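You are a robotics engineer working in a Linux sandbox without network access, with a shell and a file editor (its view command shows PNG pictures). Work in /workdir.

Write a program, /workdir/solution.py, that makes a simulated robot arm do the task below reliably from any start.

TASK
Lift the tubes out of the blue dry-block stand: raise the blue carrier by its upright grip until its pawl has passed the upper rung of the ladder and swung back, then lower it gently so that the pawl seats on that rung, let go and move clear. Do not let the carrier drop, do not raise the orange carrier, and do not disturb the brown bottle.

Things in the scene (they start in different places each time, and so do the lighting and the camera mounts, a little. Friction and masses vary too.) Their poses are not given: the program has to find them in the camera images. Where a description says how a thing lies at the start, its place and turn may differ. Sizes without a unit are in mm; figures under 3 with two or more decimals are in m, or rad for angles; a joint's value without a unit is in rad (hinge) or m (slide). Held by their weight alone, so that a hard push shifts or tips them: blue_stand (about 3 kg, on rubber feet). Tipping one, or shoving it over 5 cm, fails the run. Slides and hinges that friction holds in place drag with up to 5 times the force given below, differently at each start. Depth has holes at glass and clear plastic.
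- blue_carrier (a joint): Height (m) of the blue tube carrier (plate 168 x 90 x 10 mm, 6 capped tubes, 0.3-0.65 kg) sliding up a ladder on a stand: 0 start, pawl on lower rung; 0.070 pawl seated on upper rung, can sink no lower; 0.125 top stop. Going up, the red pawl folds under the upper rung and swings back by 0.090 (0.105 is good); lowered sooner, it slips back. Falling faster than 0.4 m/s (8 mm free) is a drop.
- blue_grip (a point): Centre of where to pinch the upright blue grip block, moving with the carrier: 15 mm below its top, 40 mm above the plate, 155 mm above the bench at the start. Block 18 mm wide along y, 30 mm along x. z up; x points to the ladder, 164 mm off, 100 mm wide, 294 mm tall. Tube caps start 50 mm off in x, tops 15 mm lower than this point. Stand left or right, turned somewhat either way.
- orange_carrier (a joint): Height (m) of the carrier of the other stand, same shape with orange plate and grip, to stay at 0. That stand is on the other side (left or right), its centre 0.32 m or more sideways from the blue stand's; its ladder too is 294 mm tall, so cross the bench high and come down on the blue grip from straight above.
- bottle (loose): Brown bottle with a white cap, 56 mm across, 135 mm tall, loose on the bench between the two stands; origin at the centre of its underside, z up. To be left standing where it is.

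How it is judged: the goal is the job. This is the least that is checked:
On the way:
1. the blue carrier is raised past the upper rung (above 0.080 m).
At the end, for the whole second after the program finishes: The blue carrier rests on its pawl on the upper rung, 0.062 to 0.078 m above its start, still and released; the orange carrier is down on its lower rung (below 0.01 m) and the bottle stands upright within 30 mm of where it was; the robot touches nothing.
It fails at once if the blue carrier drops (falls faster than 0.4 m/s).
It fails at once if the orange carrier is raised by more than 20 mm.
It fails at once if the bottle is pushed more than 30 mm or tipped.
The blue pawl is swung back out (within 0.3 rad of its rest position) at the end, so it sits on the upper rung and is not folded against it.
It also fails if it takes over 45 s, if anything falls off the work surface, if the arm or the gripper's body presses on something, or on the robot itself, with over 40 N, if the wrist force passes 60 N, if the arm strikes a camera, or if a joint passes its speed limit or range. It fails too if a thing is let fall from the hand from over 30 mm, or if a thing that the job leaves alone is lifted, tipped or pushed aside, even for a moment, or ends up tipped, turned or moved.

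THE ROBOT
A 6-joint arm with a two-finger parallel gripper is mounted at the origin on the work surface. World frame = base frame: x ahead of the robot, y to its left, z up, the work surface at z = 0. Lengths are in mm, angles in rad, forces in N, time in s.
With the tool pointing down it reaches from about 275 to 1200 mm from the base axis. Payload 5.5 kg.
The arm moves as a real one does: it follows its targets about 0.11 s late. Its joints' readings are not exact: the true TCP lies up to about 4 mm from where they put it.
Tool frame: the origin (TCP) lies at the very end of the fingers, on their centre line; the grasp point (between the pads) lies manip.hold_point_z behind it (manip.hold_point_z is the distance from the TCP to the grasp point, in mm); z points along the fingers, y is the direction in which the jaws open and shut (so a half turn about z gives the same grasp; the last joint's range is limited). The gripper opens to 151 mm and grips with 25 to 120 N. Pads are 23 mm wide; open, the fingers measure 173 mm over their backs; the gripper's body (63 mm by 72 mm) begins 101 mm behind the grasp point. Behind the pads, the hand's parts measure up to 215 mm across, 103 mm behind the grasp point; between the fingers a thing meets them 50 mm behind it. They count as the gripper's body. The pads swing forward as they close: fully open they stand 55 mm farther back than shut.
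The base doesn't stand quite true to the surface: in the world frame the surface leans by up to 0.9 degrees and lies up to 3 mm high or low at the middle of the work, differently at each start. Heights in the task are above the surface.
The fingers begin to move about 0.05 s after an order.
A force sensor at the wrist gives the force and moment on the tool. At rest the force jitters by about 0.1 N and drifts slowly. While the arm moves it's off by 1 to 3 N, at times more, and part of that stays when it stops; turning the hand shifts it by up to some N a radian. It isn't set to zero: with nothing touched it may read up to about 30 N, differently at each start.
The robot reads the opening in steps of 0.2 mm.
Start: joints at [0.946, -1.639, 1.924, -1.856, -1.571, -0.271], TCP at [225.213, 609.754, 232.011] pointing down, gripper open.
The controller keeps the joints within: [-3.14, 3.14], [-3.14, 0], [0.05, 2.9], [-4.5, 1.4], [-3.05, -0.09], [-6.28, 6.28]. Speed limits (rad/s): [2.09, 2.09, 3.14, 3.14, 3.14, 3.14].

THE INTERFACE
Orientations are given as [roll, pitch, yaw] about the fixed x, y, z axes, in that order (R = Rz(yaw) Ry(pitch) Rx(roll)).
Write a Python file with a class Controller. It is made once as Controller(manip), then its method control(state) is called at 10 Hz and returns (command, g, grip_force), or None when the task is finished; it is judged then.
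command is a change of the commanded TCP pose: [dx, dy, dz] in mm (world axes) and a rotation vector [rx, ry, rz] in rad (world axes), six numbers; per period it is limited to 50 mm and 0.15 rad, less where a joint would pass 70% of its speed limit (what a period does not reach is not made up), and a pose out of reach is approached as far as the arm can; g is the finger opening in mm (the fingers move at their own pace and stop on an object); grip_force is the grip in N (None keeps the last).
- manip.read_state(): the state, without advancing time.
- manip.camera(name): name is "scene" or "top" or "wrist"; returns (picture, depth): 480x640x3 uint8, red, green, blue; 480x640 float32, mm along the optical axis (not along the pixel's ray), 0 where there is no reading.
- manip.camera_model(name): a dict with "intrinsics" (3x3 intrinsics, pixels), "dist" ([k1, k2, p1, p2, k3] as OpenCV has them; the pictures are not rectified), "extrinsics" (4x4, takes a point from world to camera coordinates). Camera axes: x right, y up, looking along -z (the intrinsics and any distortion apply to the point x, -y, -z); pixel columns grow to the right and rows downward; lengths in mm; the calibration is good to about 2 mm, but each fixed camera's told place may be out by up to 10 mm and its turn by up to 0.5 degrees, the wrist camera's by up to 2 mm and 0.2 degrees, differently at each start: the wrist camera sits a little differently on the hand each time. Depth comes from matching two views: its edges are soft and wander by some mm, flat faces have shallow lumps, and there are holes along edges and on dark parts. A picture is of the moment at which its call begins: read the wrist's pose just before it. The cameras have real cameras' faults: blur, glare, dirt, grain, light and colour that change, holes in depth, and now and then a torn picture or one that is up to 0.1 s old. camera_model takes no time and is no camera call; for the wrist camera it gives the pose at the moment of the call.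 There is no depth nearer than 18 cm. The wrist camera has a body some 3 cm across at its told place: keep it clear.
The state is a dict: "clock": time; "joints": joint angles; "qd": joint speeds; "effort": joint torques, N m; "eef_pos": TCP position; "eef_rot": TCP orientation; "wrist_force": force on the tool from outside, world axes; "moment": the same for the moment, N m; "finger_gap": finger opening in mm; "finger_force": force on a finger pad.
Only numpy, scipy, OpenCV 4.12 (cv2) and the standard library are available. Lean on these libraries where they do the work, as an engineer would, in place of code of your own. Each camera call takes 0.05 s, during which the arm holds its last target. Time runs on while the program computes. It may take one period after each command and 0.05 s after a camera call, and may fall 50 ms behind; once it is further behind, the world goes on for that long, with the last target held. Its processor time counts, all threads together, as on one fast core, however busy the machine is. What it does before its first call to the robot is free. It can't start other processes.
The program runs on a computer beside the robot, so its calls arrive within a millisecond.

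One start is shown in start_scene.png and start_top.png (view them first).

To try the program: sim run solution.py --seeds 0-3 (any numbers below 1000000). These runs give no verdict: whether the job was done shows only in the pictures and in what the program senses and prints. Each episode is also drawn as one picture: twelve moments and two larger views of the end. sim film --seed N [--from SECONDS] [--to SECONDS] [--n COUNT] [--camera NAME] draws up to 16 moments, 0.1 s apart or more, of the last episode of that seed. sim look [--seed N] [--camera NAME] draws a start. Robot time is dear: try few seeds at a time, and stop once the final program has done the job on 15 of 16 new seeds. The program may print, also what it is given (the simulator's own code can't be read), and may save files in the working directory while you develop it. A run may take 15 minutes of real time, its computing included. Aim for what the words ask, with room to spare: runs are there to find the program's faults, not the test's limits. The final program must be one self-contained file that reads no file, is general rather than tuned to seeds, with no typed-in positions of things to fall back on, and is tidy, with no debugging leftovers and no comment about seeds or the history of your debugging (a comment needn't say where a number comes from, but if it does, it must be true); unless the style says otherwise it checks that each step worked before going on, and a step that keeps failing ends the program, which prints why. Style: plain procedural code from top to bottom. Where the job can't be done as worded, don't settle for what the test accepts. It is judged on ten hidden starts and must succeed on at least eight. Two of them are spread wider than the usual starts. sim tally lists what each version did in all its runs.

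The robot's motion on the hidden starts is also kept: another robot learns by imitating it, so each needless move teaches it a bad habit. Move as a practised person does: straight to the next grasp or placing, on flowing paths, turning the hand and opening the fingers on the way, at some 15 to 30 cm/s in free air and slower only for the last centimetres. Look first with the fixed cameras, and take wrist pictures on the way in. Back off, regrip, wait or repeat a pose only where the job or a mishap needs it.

View /workdir/start_scene.png

View /workdir/start_top.png

```bash
cd /workdir; ls -la; sim --help; sim run --help; sim look --help; sim film --help; python3 -c "import matplotlib; print(1)"; nproc
```

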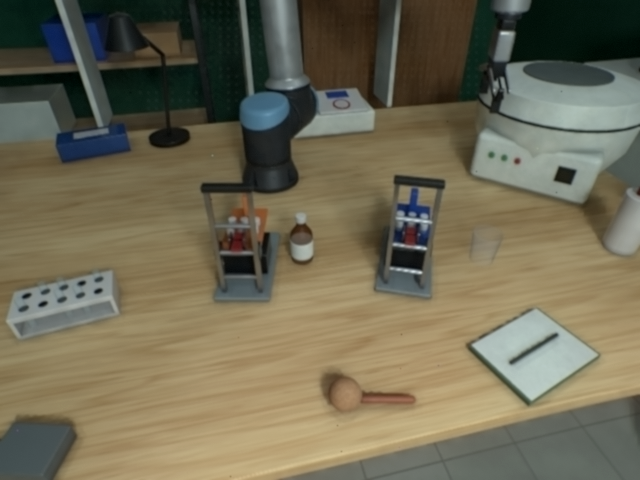

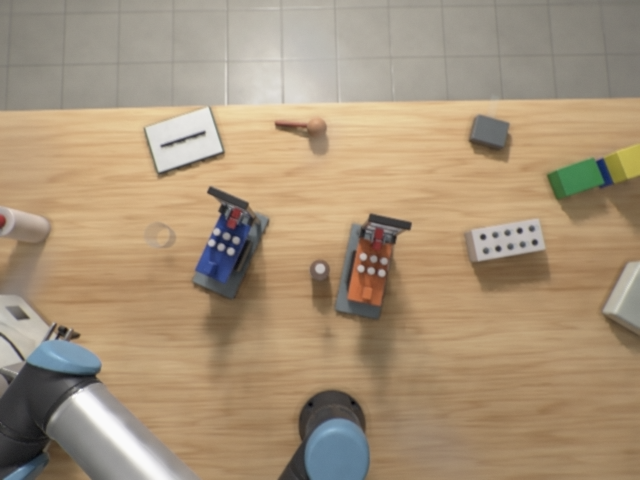

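```text
total 648
drwxr-xr-x  3 agent agent   4096 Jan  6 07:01 .
drwxr-xr-x 23 root  root    4096 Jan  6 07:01 ..
drwxr-xr-x  2 agent agent   4096 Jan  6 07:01 pics
-rw-r--r--  1 agent agent 320516 Jan  1  1970 start_scene.png
-rw-r--r--  1 agent agent 324838 Jan  1  1970 start_top.png
usage: sim [-h] {run,look,film,tally} ...

positional arguments:
  {run,look,film,tally}

options:
  -h, --help            show this help message and exit
usage: sim run [-h] [--seeds SEEDS] [--film] program

positional arguments:
  program

options:
  -h, --help     show this help message and exit
  --seeds SEEDS
  --film
usage: sim look [-h] [--seed SEED] [--camera CAMERA]

options:
  -h, --help       show this help message and exit
  --seed SEED
  --camera CAMERA
usage: sim film [-h] [--seed SEED] [--from START] [--to STOP] [--n N]
                [--camera CAMERA]

options:
  -h, --help       show this help message and exit
  --seed SEED
  --from START
  --to STOP
  --n N
  --camera CAMERA
4
Traceback (most recent call last):
  File "<string>", line 1, in <module>
    import matplotlib; print(1)
    ^^^^^^^^^^^^^^^^^
ModuleNotFoundError: No module named 'matplotlib'
```

```bash
cd /workdir; mkdir -p data; cat > cap.py <<'E'
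import numpy as np, pickle, time, os
class Controller:
    def __init__(s, m):
        s.m=m
    def control(s, st):
        m=s.m
        d={'st':st,'hp':m.hold_point_z}
        for n in ('top','scene','wrist'):
            d[n]=(m.camera_model(n),)+tuple(m.camera(n))
        k=len(os.listdir('/workdir/data'))
        pickle.dump(d,open('/workdir/data/c%d_%d.pkl'%(k,os.getpid()),'wb'))
        np.set_printoptions(precision=3,suppress=True)
        if k==0: print(st,m.hold_point_z,[d[n][0] for n in ('top','scene','wrist')], [a for a in dir(m) if a[0]!='_'])
        return None
E
sim run cap.py --seeds 0-5; ls data pics
```

```text
seed 0: ran (1.45 s)
  peaks (forces smoothed over 0.04 s; joint_speed as a share of its limit): {'wrist_N': 0.03, 'joint_speed': 0.0}
seed 1: ran (1.45 s)
  peaks (forces smoothed over 0.04 s; joint_speed as a share of its limit): {'wrist_N': 0.04, 'joint_speed': 0.0}
seed 2: ran (1.45 s)
  peaks (forces smoothed over 0.04 s; joint_speed as a share of its limit): {'wrist_N': 0.04, 'joint_speed': 0.0}
seed 3: ran (1.45 s)
  peaks (forces smoothed over 0.04 s; joint_speed as a share of its limit): {'wrist_N': 0.04, 'joint_speed': 0.0}
  printed:
    {'clock': 0.0, 'joints': array([ 0.946, -1.639,  1.924, -1.856, -1.571, -0.271]), 'qd': array([-0.001,  0.001,  0.   ,  0.001,  0.   , -0.001]), 'effort': array([  0.789, -41.453, -47.018,  -4.493,   0.049,  -0.005]), 'eef_pos': array([225.189, 609.77 , 232.008]), 'eef_rot': array([-3.142, -0.   ,  1.217]), 'wrist_force': array([2.072, 0.06 , 0.326]), 'moment': array([-0.002, -0.027, -0.011]), 'finger_force': 0.0, 'finger_gap': 150.809} 18.0 [{'intrinsics': array([[434.11,   0.  , 315.58],
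           [  0.  , 433.57, 241.48],
           [  0.  ,   0.  ,   1.  ]]), 'dist': array([-0.055,  0.062, -0.   ,  0.002, -0.021]), 'extrinsics': array([[    0.015,    -1.   ,    -0.007,    24.525],
           [    0.996,     0.014,     0.089,  -485.922],
           [   -0.088,    -0.008,     0.996, -1236.76 ],
           [    0.   ,     0.   ,     0.   ,     1.   ]])}, {'intrinsics': array([[427.707,   0.   , 319.5  ],
           [  0.   , 427.707, 239.5  ],
           [  0.   ,   0.   ,   1.   ]]), 'dist': array([-0.05,  0.06,  0.  ,  0.  ,  0.  ]), 'extrinsics': array([[    0.187,     0.982,     0.002,  -124.874],
           [   -0.582,     0.109,     0.806,   187.467],
           [    0.791,    -0.152,     0.592, -1422.978],
           [    0.   ,     0.   ,     0.   ,     1.   ]])}, {'intrinsics': array([[268.513,   0.   , 319.5  ],
           [  0.   , 268.513, 239.5  ],
           [  0.   ,   0.   ,   1.   ]]), 'dist': array([0., 0., 0., 0., 0.]), 'extrinsics': array([[   0.938,   -0.347,   -0.001,   -3.102],
           [   0.33 ,    0.893,   -0.307, -558.013],
           [   0.107,    0.288,    0.952, -659.206],
           [   0.   ,    0.   ,    0.   ,    1.   ]])}] ['Unreachable', 'camera', 'camera_model', 'hold_point_z', 'read_state']
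seed 4: ran (1.45 s)
  peaks (forces smoothed over 0.04 s; joint_speed as a share of its limit): {'wrist_N': 0.03, 'joint_speed': 0.0}
seed 5: ran (1.45 s)
  peaks (forces smoothed over 0.04 s; joint_speed as a share of its limit): {'wrist_N': 0.03, 'joint_speed': 0.0}
6 run
data:
c0_868.pkl
c1_865.pkl
c2_867.pkl
c3_866.pkl
c4_1390.pkl
c5_1496.pkl

pics:
```

```bash
cd /workdir; cat > v.py <<'E'
import pickle,glob,cv2,numpy as np
fs=sorted(glob.glob('data/c*.pkl'))
D=[pickle.load(open(f,'rb')) for f in fs]
for n in ('top','scene','wrist'):
    im=[d[n][1][:,:,::-1] for d in D]
    cv2.imwrite(f'pics/{n}.png',np.vstack([np.hstack(im[:3]),np.hstack(im[3:6])]))
d=D[0]
a=d['top'][1][150:350,150:450,::-1]; z=d['top'][2][150:350,150:450]
zz=cv2.applyColorMap(np.clip((1300-z)/350*255,0,255).astype(np.uint8),cv2.COLORMAP_TURBO); zz[z==0]=0
cv2.imwrite('pics/z.png',cv2.resize(np.vstack([a,zz]),None,fx=3,fy=3,interpolation=0))
for d in D: print(d['st']['eef_pos'],d['st']['eef_rot'],np.linalg.inv(d['wrist'][0]['extrinsics'])[:3,3])
E
python3 v.py
```

View /workdir/pics/top.png

View /workdir/pics/scene.png

View /workdir/pics/wrist.png

View /workdir/pics/z.png

```text
[225.18933756 609.77022256 232.00819006] [-3.14155008e+00 -8.36424541e-06  1.21701650e+00] [257.57684224 686.7970948  455.96500982]
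[225.18500799 609.74660959 231.98564482] [3.14157881e+00 4.53829166e-05 1.21700626e+00] [257.57803209 686.79845848 455.96164213]
[225.21025742 609.76172276 232.00156407] [-3.14158890e+00 -5.96024246e-06  1.21699072e+00] [257.57835601 686.79598167 455.96449709]
[225.20983369 609.72529558 231.98801959] [-3.14158547e+00  3.64154609e-05  1.21703712e+00] [257.5767616  686.79676818 455.96550664]
[225.19039851 609.74543105 231.98862324] [-3.14156813e+00  4.67880808e-05  1.21701429e+00] [257.57916364 686.79490137 455.96454856]
[225.20171553 609.77138233 232.02000918] [-3.14159031e+00 -5.37373688e-05  1.21705599e+00] [257.5769082  686.79896941 455.96232224]
```

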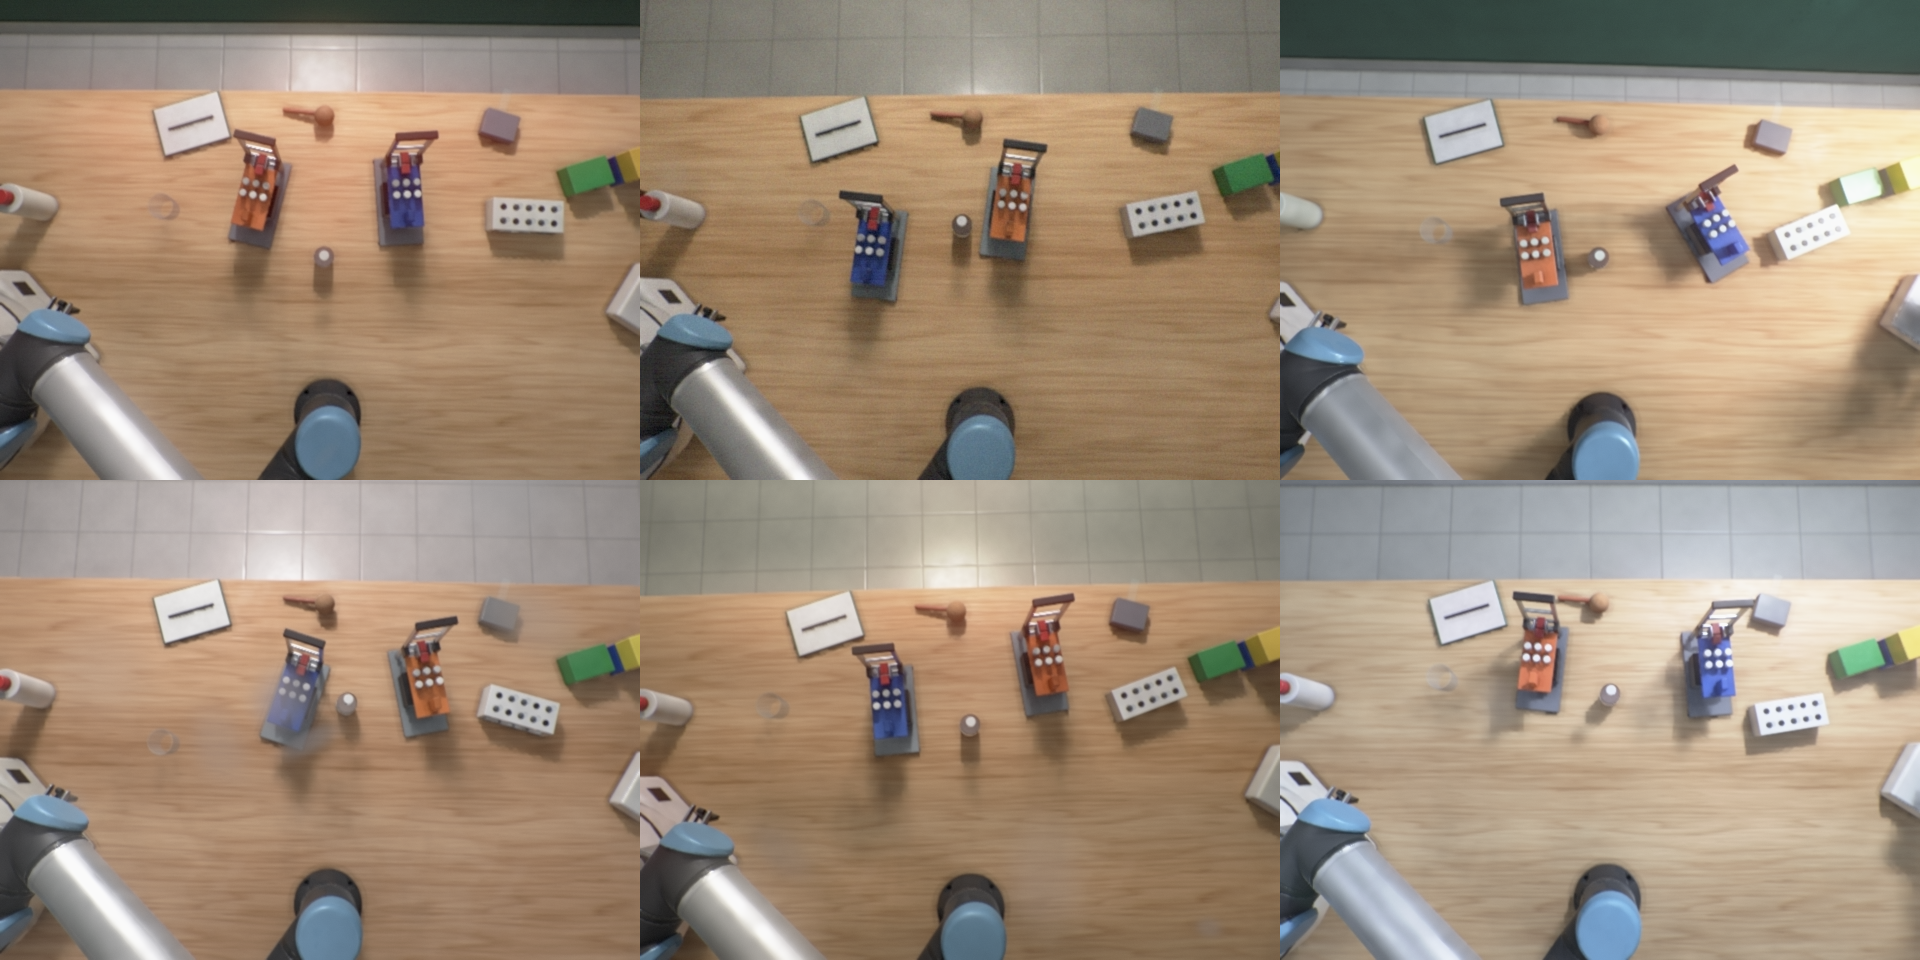

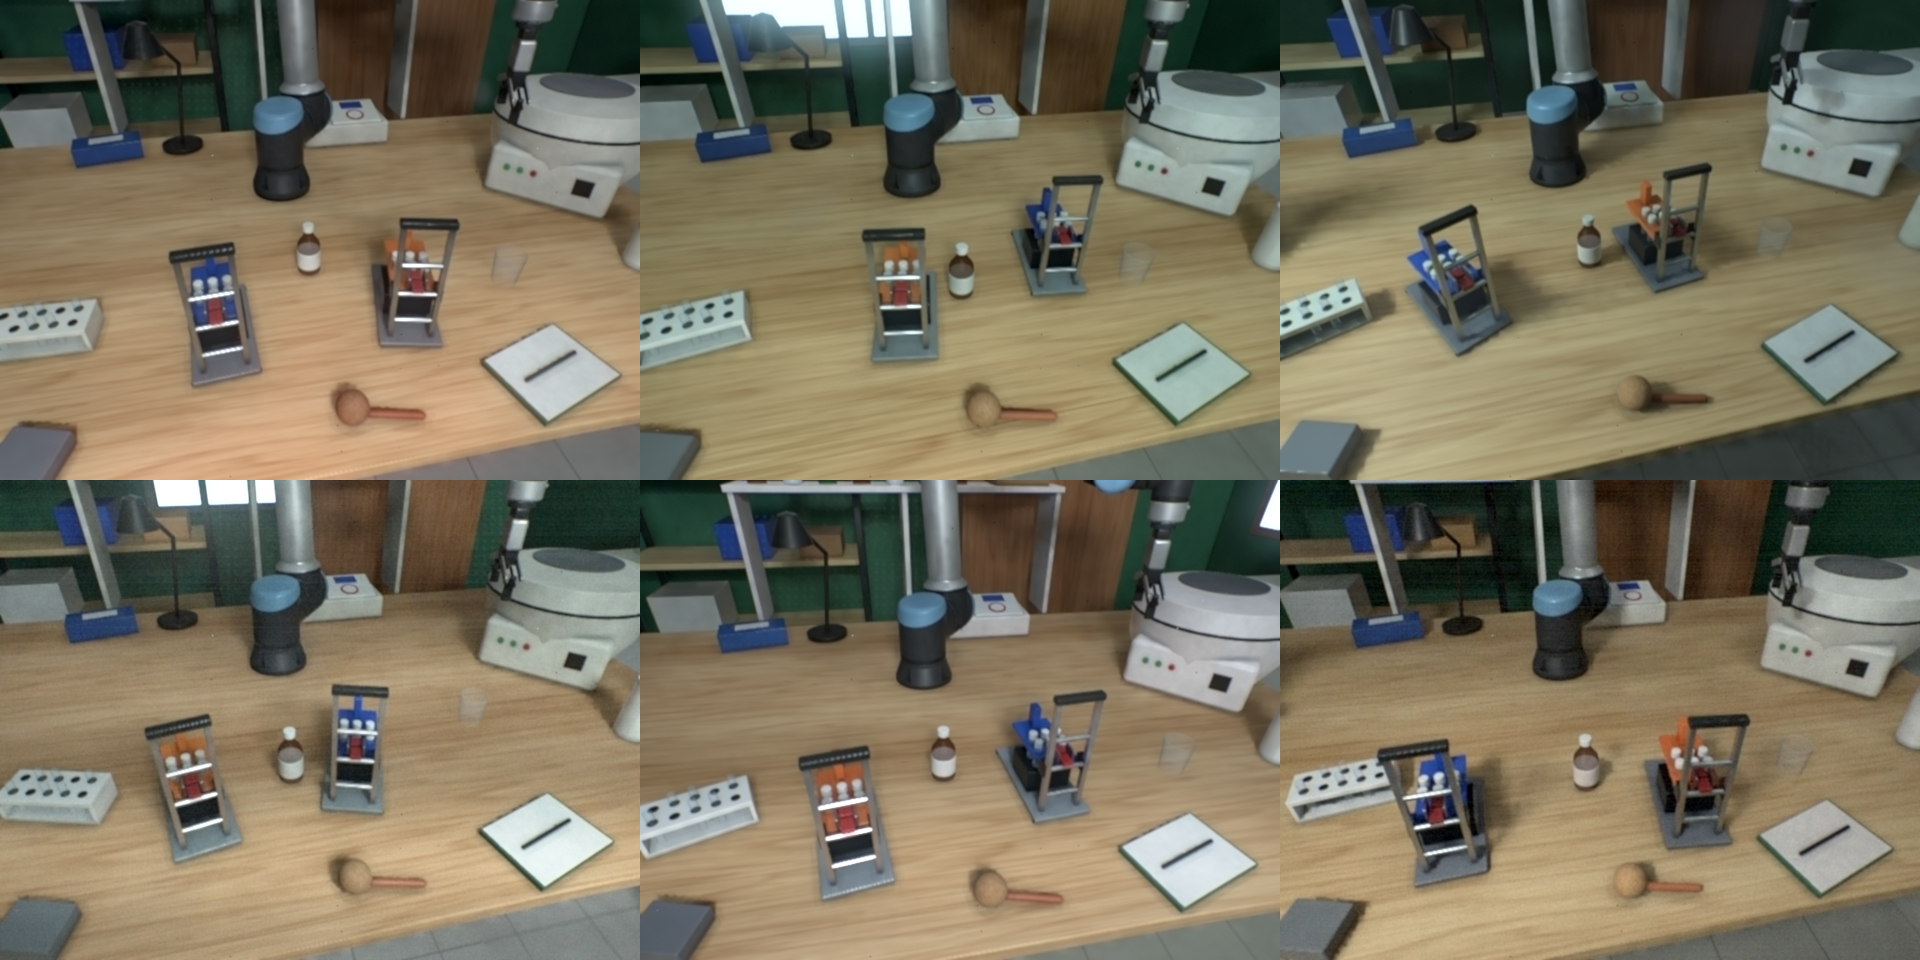

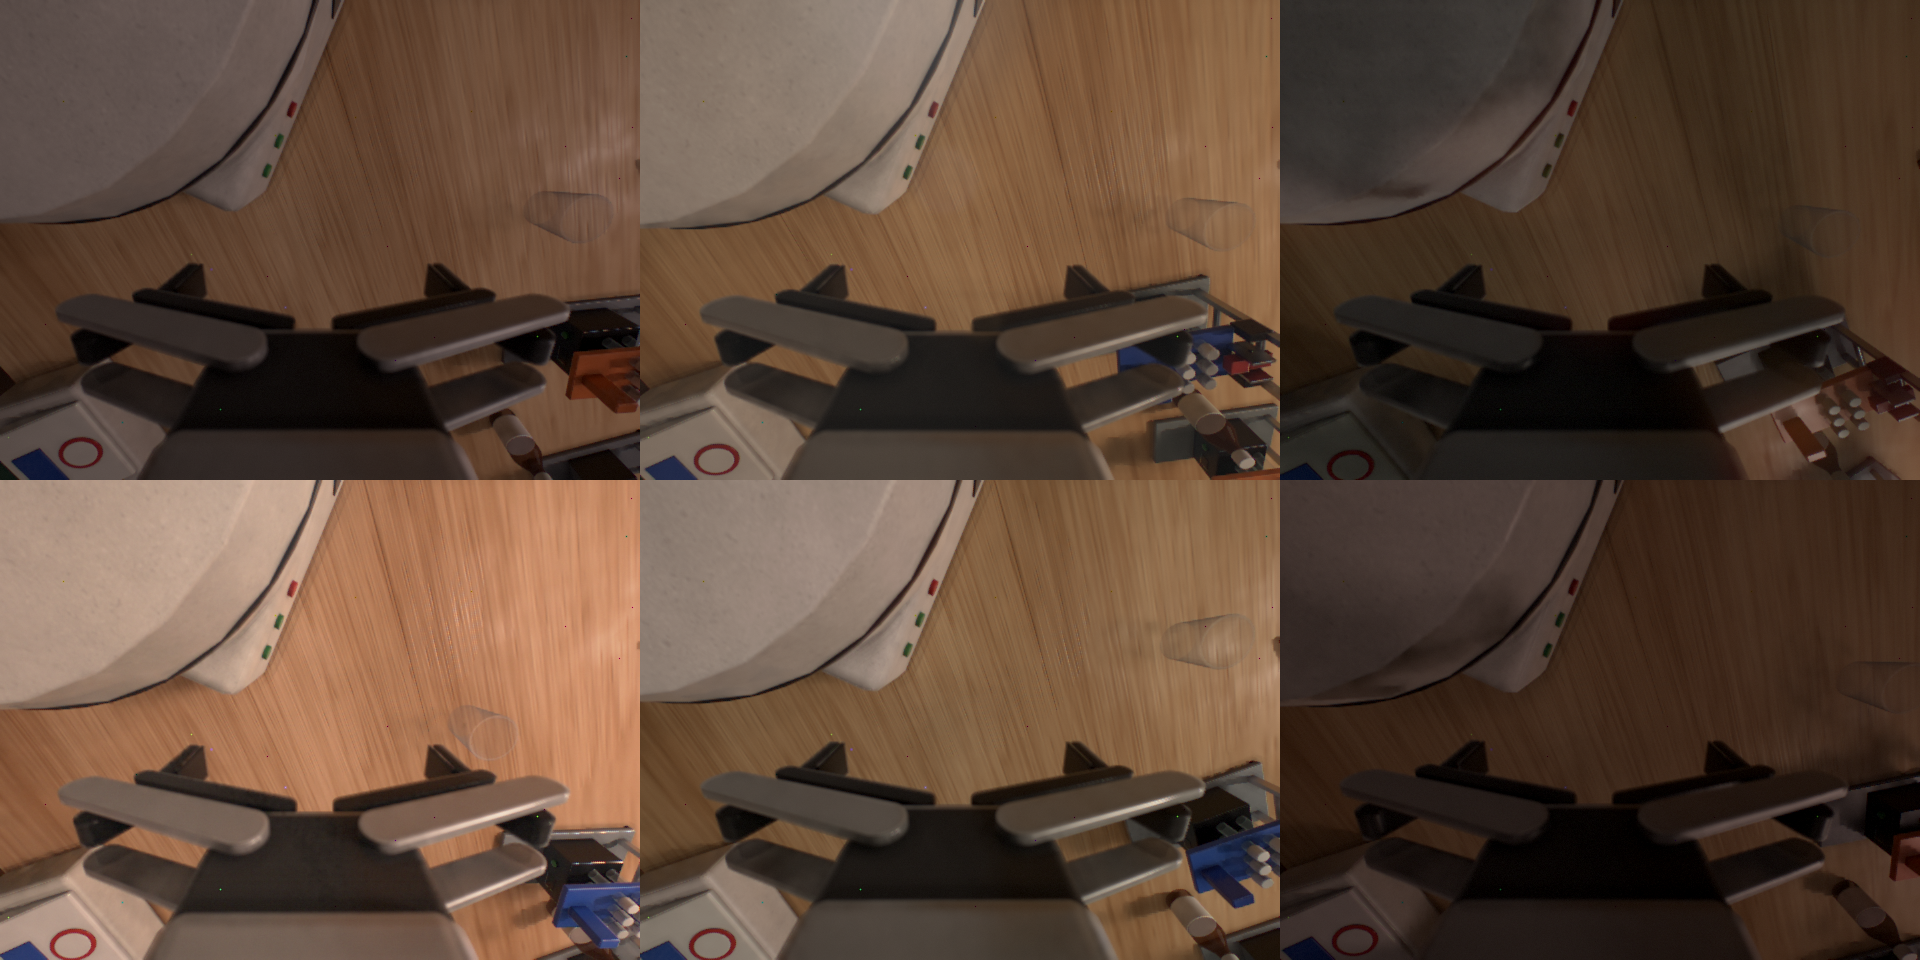

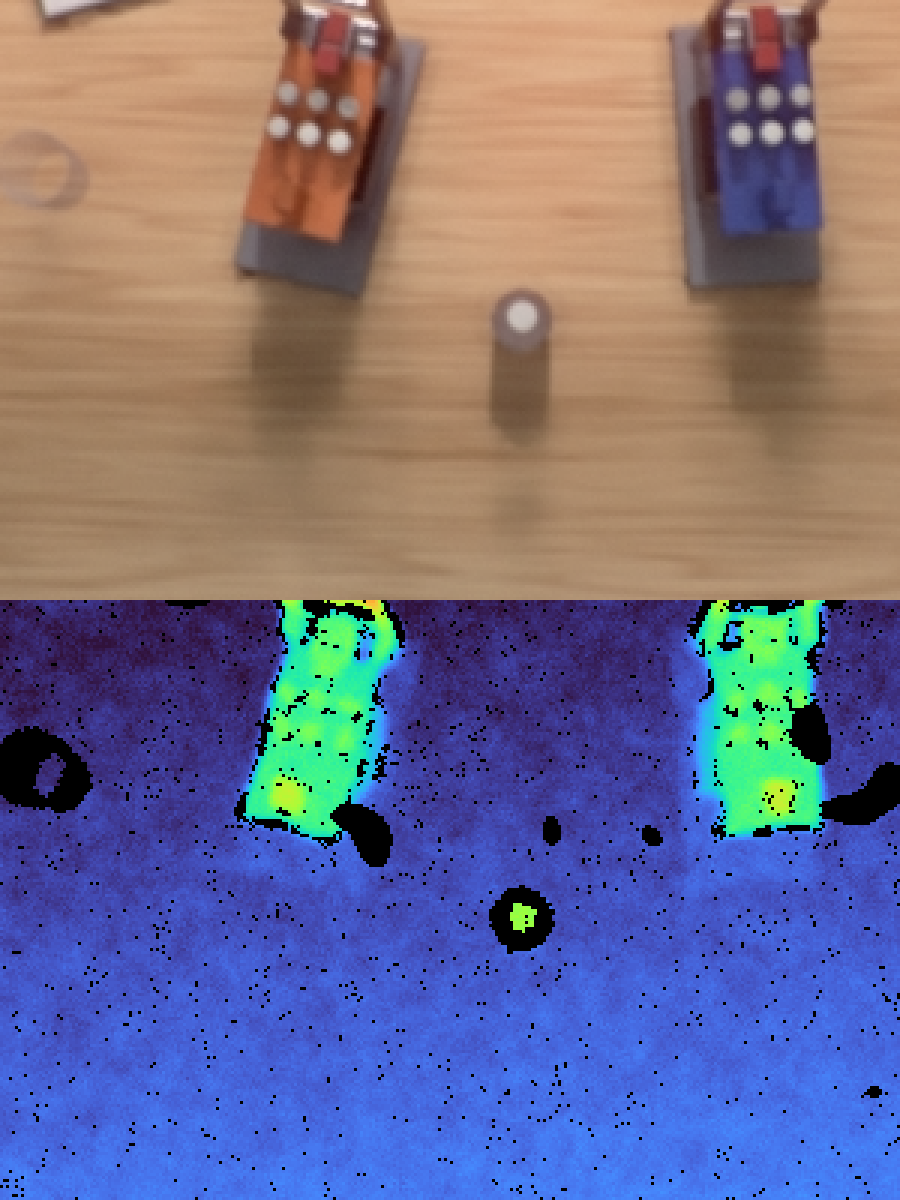

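```bash
cd /workdir; cat > util.py <<'E'
import pickle,glob,cv2,numpy as np
def cloud(m,z):
    v,u=np.mgrid[:480,:640]
    n=cv2.undistortPoints(np.stack([u,v],-1).reshape(-1,1,2).astype(np.float32),np.array(m['intrinsics']),np.array(m['dist'])).reshape(480,640,2)
    c=np.dstack([n[...,0]*z,-n[...,1]*z,-z]); T=np.linalg.inv(m['extrinsics'])
    return c@T[:3,:3].T+T[:3,3]
def proj(m,P):
    E=np.array(m['extrinsics']); c=(P.reshape(-1,3)@E[:3,:3].T+E[:3,3])*[1,-1,-1]
    return cv2.projectPoints(c,np.zeros(3),np.zeros(3),np.array(m['intrinsics']),np.array(m['dist']))[0].reshape(P.shape[:-1]+(2,)).astype(np.float32)
def cm(z,lo,hi,valid):
    zz=cv2.applyColorMap(np.clip((z-lo)/(hi-lo)*255,0,255).astype(np.uint8),cv2.COLORMAP_TURBO); zz[~valid]=0; return zz
E
cat > v.py <<'E'
from util import *
D=[pickle.load(open(f,'rb')) for f in sorted(glob.glob('data/c*.pkl'))]
rows=[]
for d in D:
    m,im,z=d['top']; P=cloud(m,z)
    s=np.s_[100:320,170:500]
    f=im.astype(float); b=(f[...,2]-f[...,0])/(f[...,2]+f[...,0]+10)
    rows.append(np.hstack([im[s][:,:,::-1],cm(P[...,2],-20,320,z>0)[s],cm(b,-.5,.5,z>-1)[s]]))
    print(np.percentile(P[(z>0)&(P[...,0]>200)&(P[...,0]<700)&(abs(P[...,1])<400)][:,2],[25,50]))
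cv2.imwrite('pics/z.png',np.hstack([np.vstack(rows[:3]),np.vstack(rows[3:])]))
E
python3 v.py
```

View /workdir/pics/z.png

```text
[6.24590814 9.72842361]
[-1.13060243  3.17342197]
[-2.36367941  1.51238257]
[5.78380571 9.47358354]
[-0.69525762  2.86906016]
[-6.7378405  -2.72083772]
```

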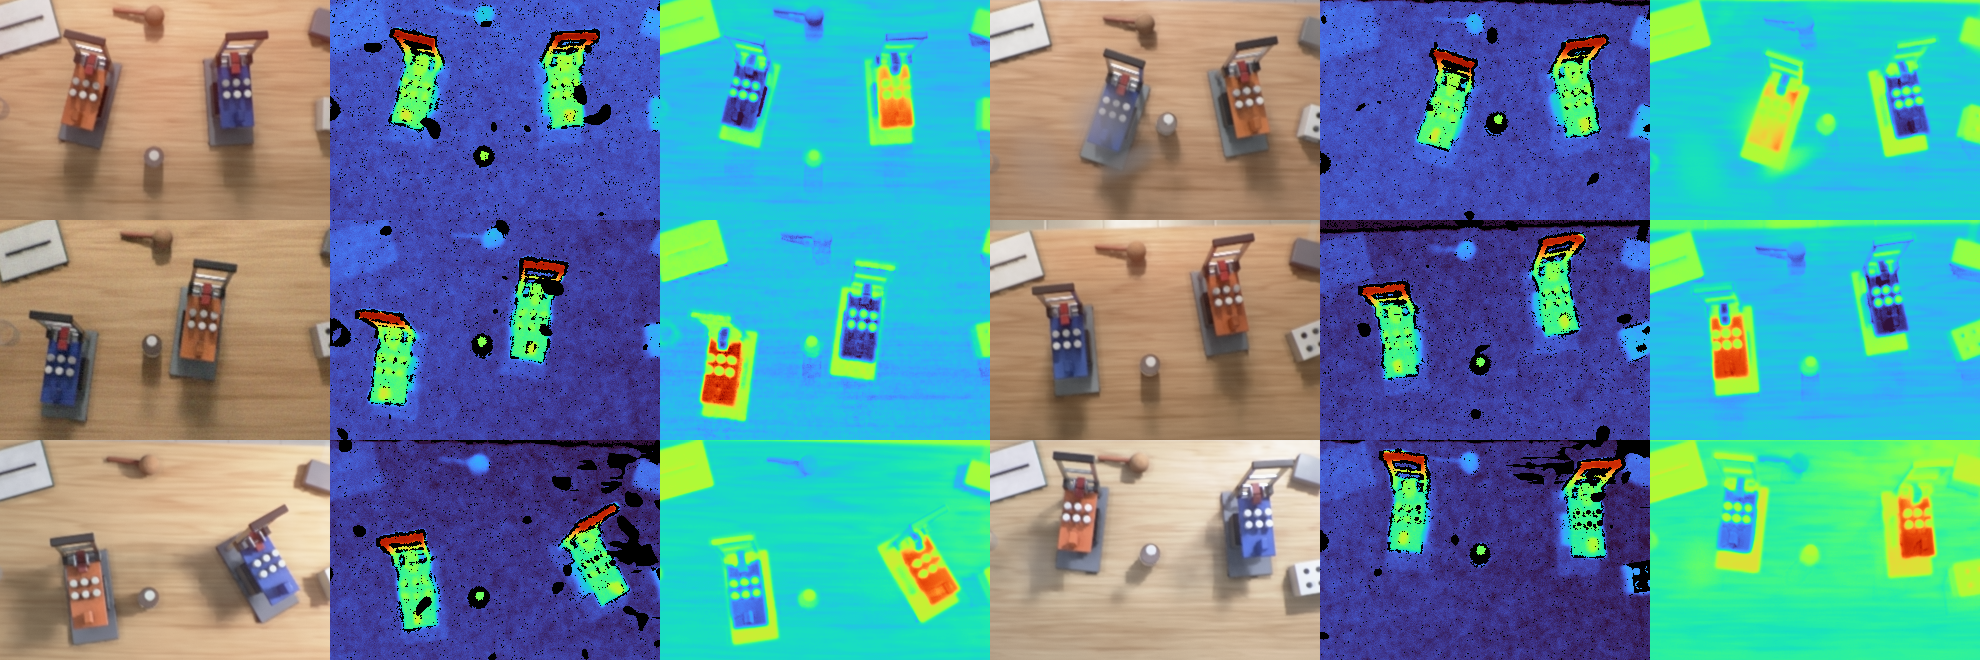

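```bash
cd /workdir; cat > coarse.py <<'E'
from util import *
def coarse(m,im,z):
    C=5.; x0,y0=150,-650; nx,ny=160,260
    P=cloud(m,z)[z>0]
    ij=np.round((P[:,:2]-[x0,y0])/C).astype(int); ok=(ij>=0).all(1)&(ij<[nx,ny]).all(1)
    ij=ij[ok];h=P[ok,2]; h=h-np.median(h[abs(h)<30])
    def layer(s):
        g=np.zeros((nx,ny),np.float32); g[ij[s,0],ij[s,1]]=1; return g
    level=layer((h>95)&(h<185))-layer(h<70); bar=layer((h>265)&(h<315))
    X,Y=np.meshgrid(x0+C*np.arange(nx),y0+C*np.arange(ny),indexing='ij')
    uv=proj(m,np.dstack([X,Y,np.full_like(X,115)]))
    f=cv2.remap(im,uv,None,1).astype(np.float32); blue=(f[...,2]-f[...,0])/(f[...,2]+f[...,0]+10)
    a,b=np.mgrid[-40:41,-40:41]*C; best=(-9,)
    for yaw in np.radians(np.arange(-66,67,3)):
        u=a*np.cos(yaw)+b*np.sin(yaw); v=-a*np.sin(yaw)+b*np.cos(yaw)
        pl=(u>-25)&(u<143)&(abs(v)<45); ring=(u>-45)&(u<120)&(abs(v)<65)&~pl; br=(abs(u-164)<12)&(abs(v)<55)
        k=lambda q:(q/q.sum()).astype(np.float32)
        s=cv2.filter2D(level,-1,k(pl)-k(ring))/2+.5*cv2.filter2D(bar,-1,k(br))+cv2.filter2D(blue,-1,k(pl))
        i=np.unravel_index(s.argmax(),s.shape)
        if s[i]>best[0]: best=(s[i],X[i],Y[i],yaw)
    return best
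if __name__=='__main__':
    for f in sorted(glob.glob('data/c*.pkl')): print(coarse(*pickle.load(open(f,'rb'))['top']))
E
time python3 coarse.py
(cat util.py; sed '1d;/__main__/,$d' coarse.py; cat <<'E'
import os
from scipy.spatial.transform import Rotation as Ro
class Controller:
    def __init__(s,m): s.m=m; s.g=s.run()
    def control(s,st): return next(s.g,None)
    def run(s):
        m=s.m; st=m.read_state(); p=np.array(st['eef_pos']); y=st['eef_rot'][2]
        top=(m.camera_model('top'),)+tuple(m.camera('top'))
        sc,gx,gy,yaw=coarse(*top); out=[]
        def go(q,yy,n):
            nonlocal p,y
            d=(np.array(q)-p)/n; dy=(yy-y)/n
            for i in range(n): yield [*d,0,0,dy],60,None
            p=np.array(q,float); y=yy
        yield from go([p[0]+30,p[1]-70,340],y,6)
        yield from go([gx,gy,340],yaw,28)
        for z in (340,290,240,200):
            yield from go([gx,gy,z],yaw,3)
            for i in range(4): yield [0]*6,60,None
            out.append((m.read_state(),m.camera_model('wrist'))+tuple(m.camera('wrist')))
            print(out[-1][0]['clock'],out[-1][0]['eef_pos']-p,out[-1][0]['wrist_force'])
        pickle.dump(((gx,gy,yaw),out,top),open('/workdir/data/w%d.pkl'%os.getpid(),'wb'))
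E
) > ex.py; sim run ex.py --seeds 0-3
```

```text
(np.float32(1.20804), np.float64(550.0), np.float64(-210.0), np.float64(0.05235987755982989))
(np.float32(1.2488499), np.float64(410.0), np.float64(295.0), np.float64(-0.10471975511965978))
(np.float32(1.0790917), np.float64(490.0), np.float64(-320.0), np.float64(0.5235987755982988))
(np.float32(1.2386636), np.float64(515.0), np.float64(120.0), np.float64(-0.3141592653589793))
(np.float32(1.3478322), np.float64(510.0), np.float64(210.0), np.float64(0.05235987755982989))
(np.float32(1.2466209), np.float64(590.0), np.float64(-305.0), np.float64(0.05235987755982989))
seed 0: ran (8.02 s, 0.28 s of it while the program computed)
  peaks (forces smoothed over 0.04 s; joint_speed as a share of its limit): {'wrist_N': 2.97, 'joint_speed': 0.17}
  printed:
    4.425 [0.00258184 0.04693862 0.0136569 ] [ 4.70312076  1.08863416 -7.2247745 ]
    5.175 [-0.00601765  0.02874294  0.01858776] [ 4.60841222  0.60969753 -7.23015729]
    5.925 [-0.00792419  0.03205379  0.02110698] [ 5.08350031  0.85904742 -7.1086813 ]
    6.675 [-0.03014418  0.01326217 -0.01149347] [ 4.71371963  0.83773254 -6.98384163]
seed 1: ran (8.02 s, 0.27 s of it while the program computed)
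  peaks (forces smoothed over 0.04 s; joint_speed as a share of its limit): {'wrist_N': 4.19, 'joint_speed': 0.41}
  printed:
    4.4167 [ 0.00691828 -0.02265063  0.01819897] [-0.69784352 -4.40249064 -1.76134259]
    5.1667 [0.02014869 0.03053641 0.01720888] [-0.78956136 -4.53365717 -1.92025799]
    5.9167 [0.00105047 0.00458331 0.00369279] [-0.83072282 -4.85043598 -1.76964577]
    6.6667 [-0.02935638  0.01297639 -0.01315845] [-0.6032911  -4.54752792 -1.48412359]
seed 2: ran (8.06 s, 0.31 s of it while the program computed)
  peaks (forces smoothed over 0.04 s; joint_speed as a share of its limit): {'wrist_N': 2.98, 'joint_speed': 0.11}
  printed:
    4.4583 [0.06745298 0.00053279 0.05437208] [-1.10482986 -2.09886445 -6.08502748]
    5.2083 [ 0.0283437  -0.00887635  0.0128336 ] [-1.08974906 -2.13147984 -6.00506846]
    5.9583 [ 0.03251375 -0.01059864  0.03496851] [-1.07812982 -2.06851753 -5.95736077]
    6.7083 [-0.01644563  0.01743183  0.00435582] [-1.10119162 -2.21967193 -6.28689158]
seed 3: ran (8.02 s, 0.27 s of it while the program computed)
  peaks (forces smoothed over 0.04 s; joint_speed as a share of its limit): {'wrist_N': 3.77, 'joint_speed': 0.33}
  printed:
    4.4167 [ 0.01431018  0.00482821 -0.01068474] [ 2.09329603 -0.53474879  0.09417869]
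    5.1667 [ 0.03442288  0.02399749 -0.00062068] [ 2.2039194  -0.71371768 -0.18689148]
    5.9167 [ 0.00291738 -0.01490937 -0.01600547] [ 2.3421767  -0.76352967  0.22172769]
    6.6667 [ 0.01280009 -0.00037333 -0.01445156] [ 2.35067584 -0.65716641  0.64064527]
seed 0 drawn, picture: /workdir/pics/film_10_0.png
seed 1 drawn, picture: /workdir/pics/film_10_1.png
seed 2 drawn, picture: /workdir/pics/film_10_2.png
seed 3 drawn, picture: /workdir/pics/film_10_3.png
4 run

real	0m3.004s
user	0m3.219s
sys	0m0.068s
```

```bash
cd /workdir; cat > v.py <<'E'
from util import *
D=[pickle.load(open(f,'rb')) for f in sorted(glob.glob('data/w*.pkl'))]
rows=[];r2=[]
for g,out,top in D:
    r=[];q=[]
    for st,m,im,z in out:
        P=cloud(m,z); s=np.s_[60:340,200:440]
        r+= [im[s][:,:,::-1],cm(P[...,2],80,200,z>0)[s]]
    rows.append(np.hstack(r))
cv2.imwrite('pics/z.png',np.vstack(rows))
cv2.imwrite('pics/w.png',cv2.resize(np.hstack([o[2][60:340,200:440,::-1] for o in D[0][1][1:]]),None,fx=2.7,fy=2.7,interpolation=cv2.INTER_CUBIC))
E
python3 v.py
```

View /workdir/pics/z.png

View /workdir/pics/w.png

View /workdir/pics/film_10_1.png

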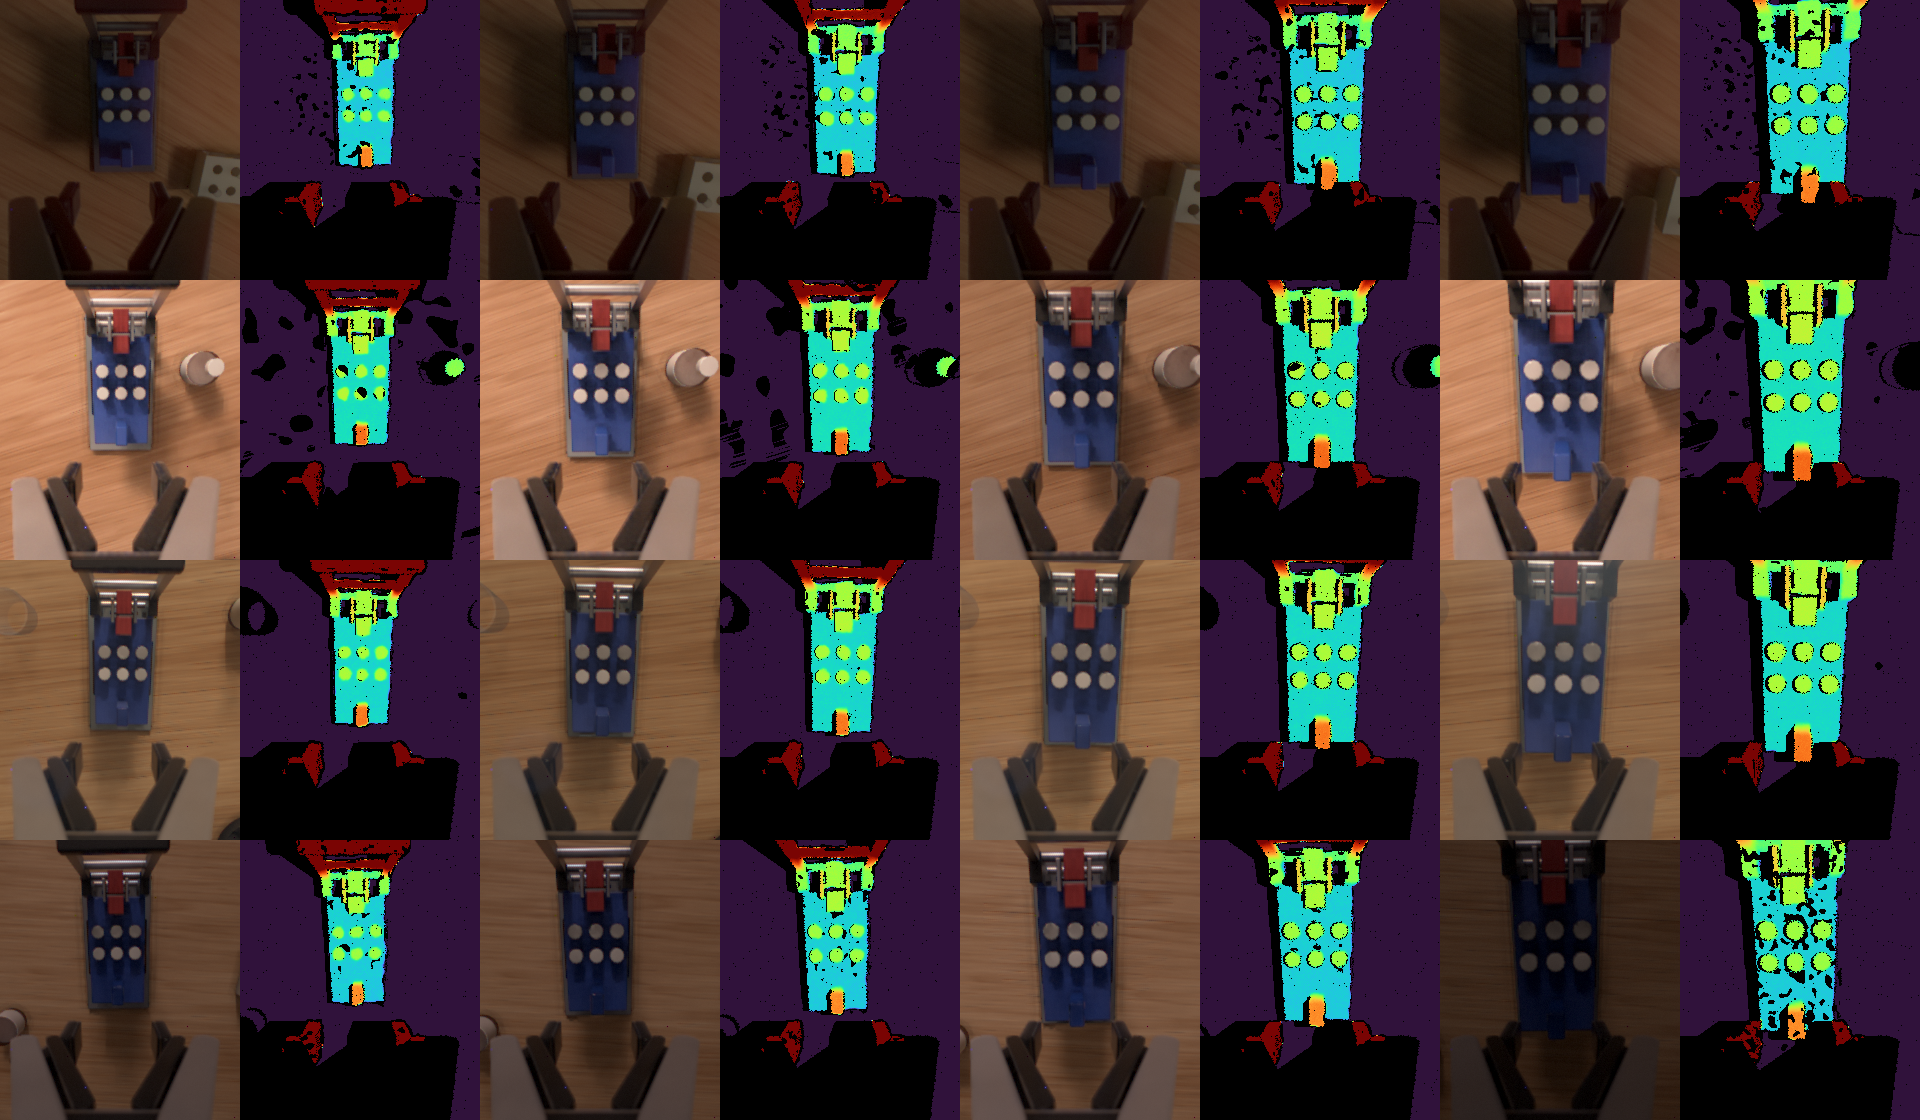

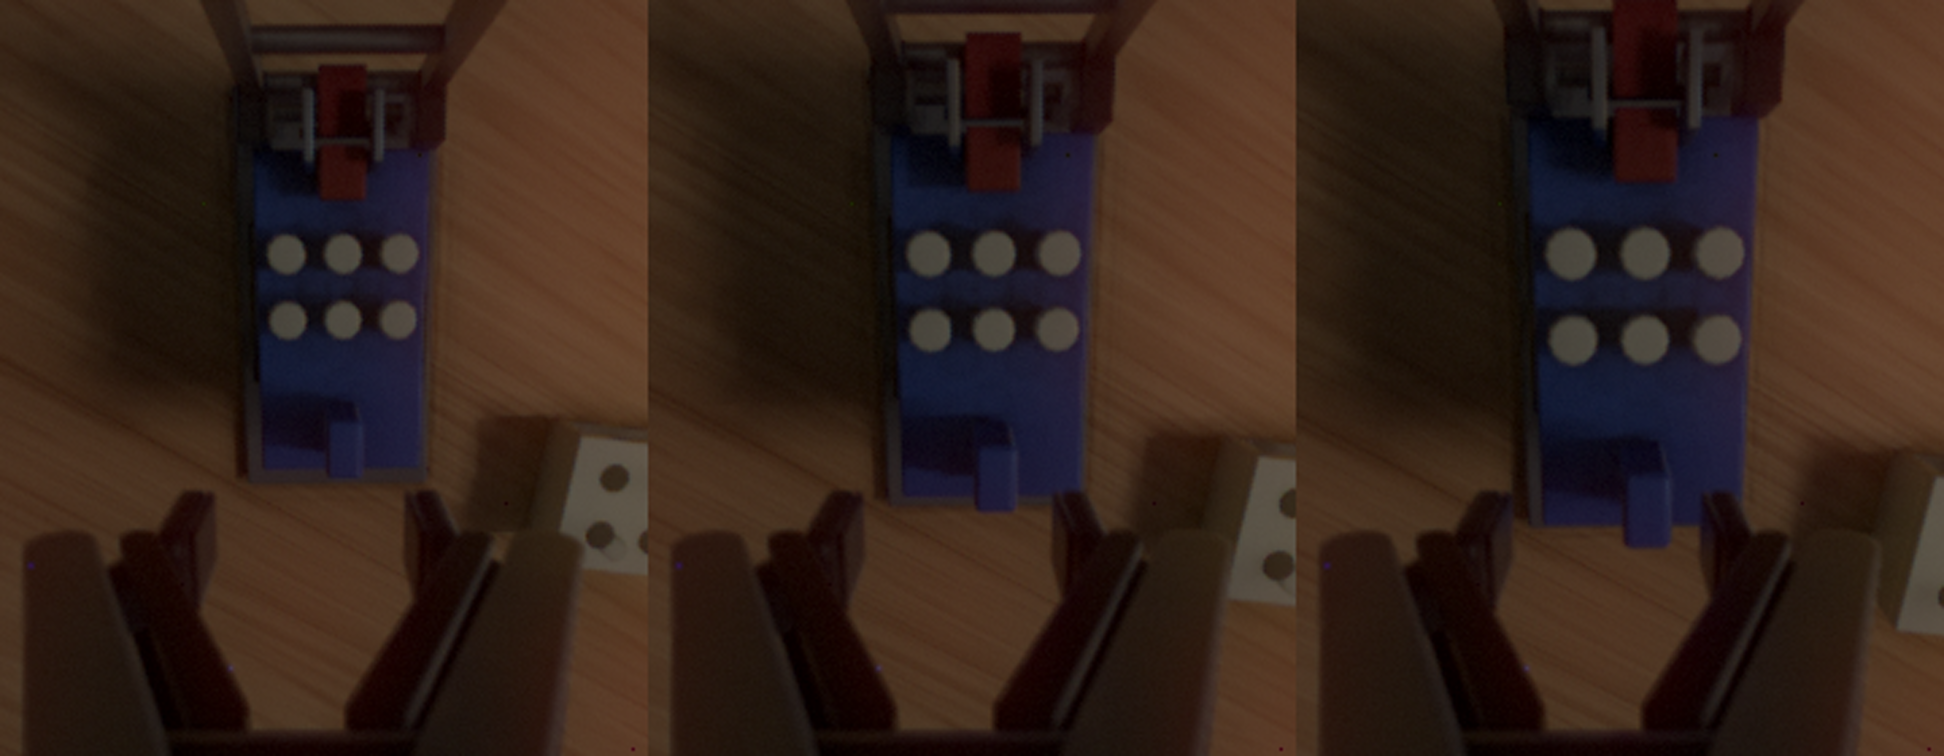

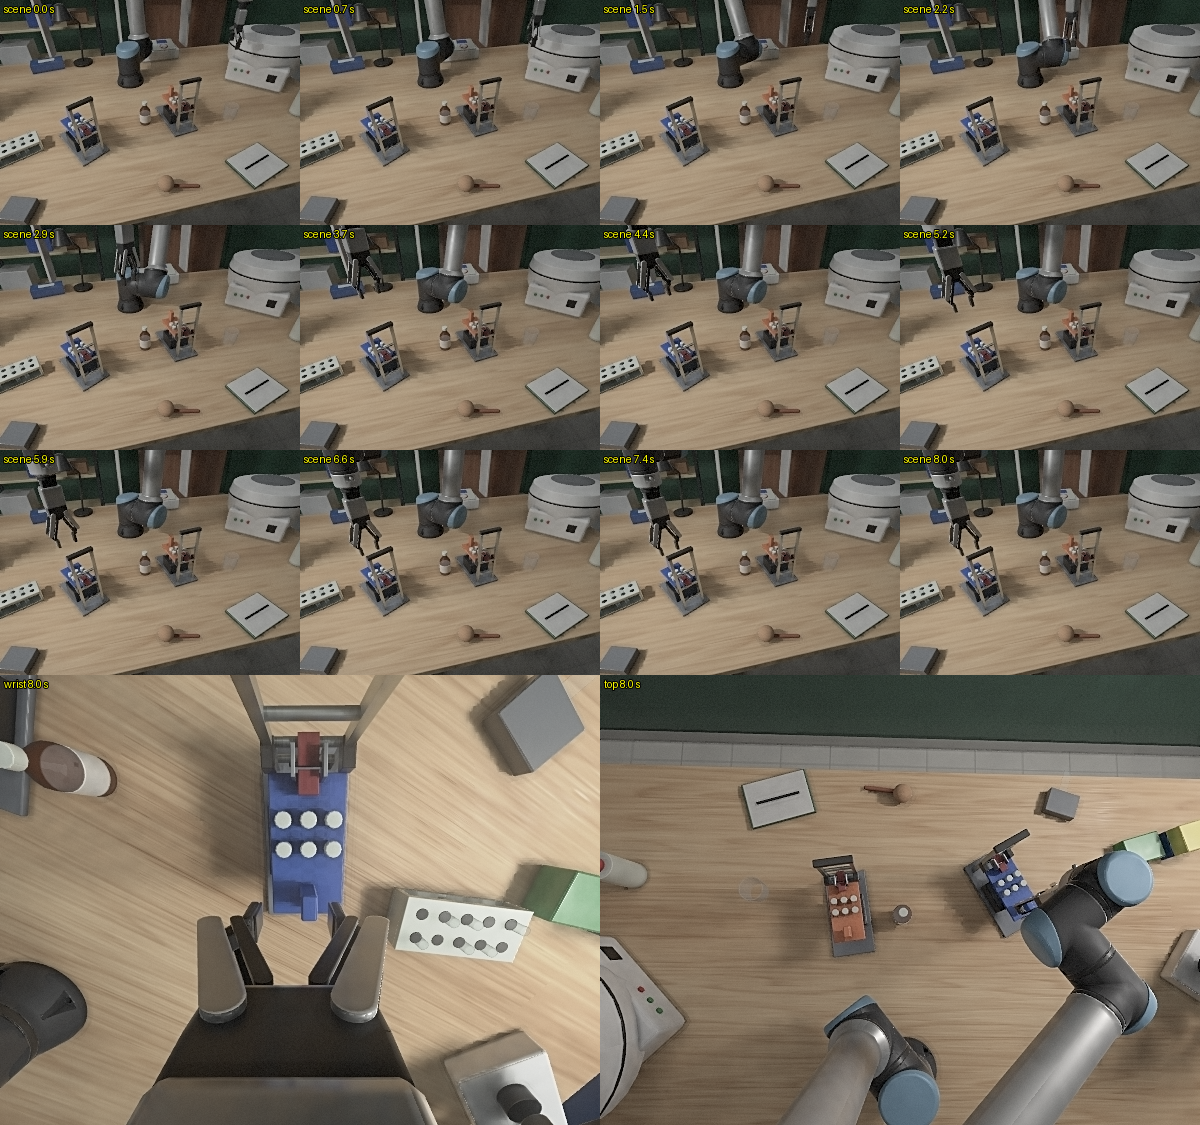

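```bash
cd /workdir; cat > v.py <<'E'
from util import *
np.set_printoptions(precision=1,suppress=True,linewidth=200)
D=[pickle.load(open(f,'rb')) for f in sorted(glob.glob('data/w*.pkl'))]
for g,out,top in D:
  print(g)
  for st,m,im,z in out:
    P=cloud(m,z)[z>0]; c,s=np.cos(g[2]),np.sin(g[2]); R=np.array([[c,-s,0],[s,c,0],[0,0,1]]); o=np.array([g[0],g[1],0])
    L=(P-o)@R
    cap=L[(L[:,0]>40)&(L[:,0]<105)&(abs(L[:,1])<45)&(L[:,2]>131)&(L[:,2]<155)]; hz=np.median(cap[:,2])
    pl=L[(L[:,0]>-10)&(L[:,0]<110)&(abs(L[:,1])<45)&(abs(L[:,2]-hz+25)<8)]
    gp=L[(abs(L[:,0])<35)&(abs(L[:,1])<22)&(abs(L[:,2]-hz-30)<5)]
    a,b=np.mgrid[30:125:.5,-60:60:.5]
    uv=proj(m,np.dstack([a,b,a*0+hz])@R.T+o); r=cv2.remap(im,uv,None,1).min(2)
    _,t=cv2.threshold(r,0,255,cv2.THRESH_OTSU)
    if 1:
      n,lab,stt,cen=cv2.connectedComponentsWithStats(t)
      k=[i for i in range(1,n) if 700<stt[i,4]<1800 and max(stt[i,2:4])<50]
      C=cen[k][:,::-1]*.5+[30,-60]
    gc=(np.percentile(gp[:,:2],3,axis=0)+np.percentile(gp[:,:2],97,axis=0))/2
    if len(C)==6:
        C=C[np.argsort(C[:,0])]; A=C[:3][np.argsort(C[:3,1])];B=C[3:][np.argsort(C[3:,1])]
        ex=(B-A).mean(0); ey=(A[2]-A[0]+B[2]-B[0])/4; u=np.array([ey[1],-ey[0]])/np.linalg.norm(ey)
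        d=C.mean(0)-gc
        print('z %.1f %.1f %.1f'%(hz,np.median(pl[:,2]),np.median(gp[:,2])),'pitch',ex,ey,'dia %.1f'%(np.sqrt(stt[k,4].mean()/np.pi)),'cen',C.mean(0),'grip',gc,'rel %.1f %.1f'%(d@u,d@[-u[1],u[0]]),'plate back %.1f'%(np.percentile(pl[:,0],.5)))
    else: print(len(C))
E
python3 v.py
```

```text
(np.float64(490.0), np.float64(-320.0), np.float64(0.5235987755982988))
z 137.7 114.0 169.2 pitch [32.1  0.3] [-0.2 28.1] dia 19.4 cen [ 66.  -13.1] grip [ -8.2 -13.3] rel 74.2 -0.4 plate back -8.9
z 137.9 114.2 169.4 pitch [32.2  0.2] [-0.3 28.1] dia 19.0 cen [ 66.3 -13.2] grip [ -7.1 -12.7] rel 73.4 -1.2 plate back -9.3
5
5
(np.float64(515.0), np.float64(120.0), np.float64(-0.3141592653589793))
z 141.6 118.3 172.8 pitch [32.  0.] [-0.  28.3] dia 20.0 cen [70.3 -4.8] grip [-4.5 -5.6] rel 74.8 0.8 plate back -9.7
z 142.2 118.4 173.1 pitch [31.8  0.1] [-0.1 28.2] dia 19.9 cen [70.4 -4.8] grip [-4.5 -4.8] rel 75.0 -0.2 plate back -9.4
z 142.7 118.5 173.4 pitch [31.8  0. ] [-0.  28.1] dia 19.7 cen [70.6 -4.8] grip [-4.9 -5.2] rel 75.4 0.3 plate back -8.9
z 142.9 118.6 173.6 pitch [31.7  0. ] [-0.1 28.1] dia 19.6 cen [70.7 -4.8] grip [-4.6 -5.9] rel 75.3 0.9 plate back -9.2
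(np.float64(410.0), np.float64(295.0), np.float64(-0.10471975511965978))
z 140.5 116.8 170.9 pitch [32.  -0.5] [ 0.5 28. ] dia 19.0 cen [68.9 -7.9] grip [-6.4 -5.6] rel 75.3 -1.1 plate back -8.6
z 140.9 116.9 171.2 pitch [32.  -0.6] [ 0.4 28. ] dia 18.9 cen [69.  -7.7] grip [-5.5 -6.1] rel 74.5 -0.6 plate back -8.9
z 141.3 116.9 171.4 pitch [31.8 -0.4] [ 0.4 27.9] dia 18.9 cen [69.  -7.5] grip [-6.4 -6.3] rel 75.4 0.0 plate back -9.4
z 141.3 116.9 171.5 pitch [31.9 -0.6] [ 0.4 27.8] dia 18.6 cen [69.2 -7.3] grip [-6.4 -6.1] rel 75.6 -0.1 plate back -9.0
(np.float64(550.0), np.float64(-210.0), np.float64(0.05235987755982989))
z 138.4 114.4 167.6 pitch [31.8  0.4] [-0.5 27.9] dia 19.6 cen [69.9  1.7] grip [-5.2  0.4] rel 75.1 0.1 plate back -9.2
z 138.6 114.3 168.1 pitch [31.7  0.4] [-0.5 27.9] dia 19.7 cen [70.2  1.6] grip [-4.8  0.6] rel 75.1 -0.2 plate back -9.7
z 138.9 114.2 168.1 pitch [31.7  0.5] [-0.5 27.9] dia 19.5 cen [70.5  1.6] grip [-5.   0.5] rel 75.5 -0.3 plate back -9.0
z 138.9 114.2 168.2 pitch [31.5  0.5] [-0.4 27.8] dia 19.3 cen [70.6  1.5] grip [-5.   0.5] rel 75.6 -0.1 plate back -9.4
```

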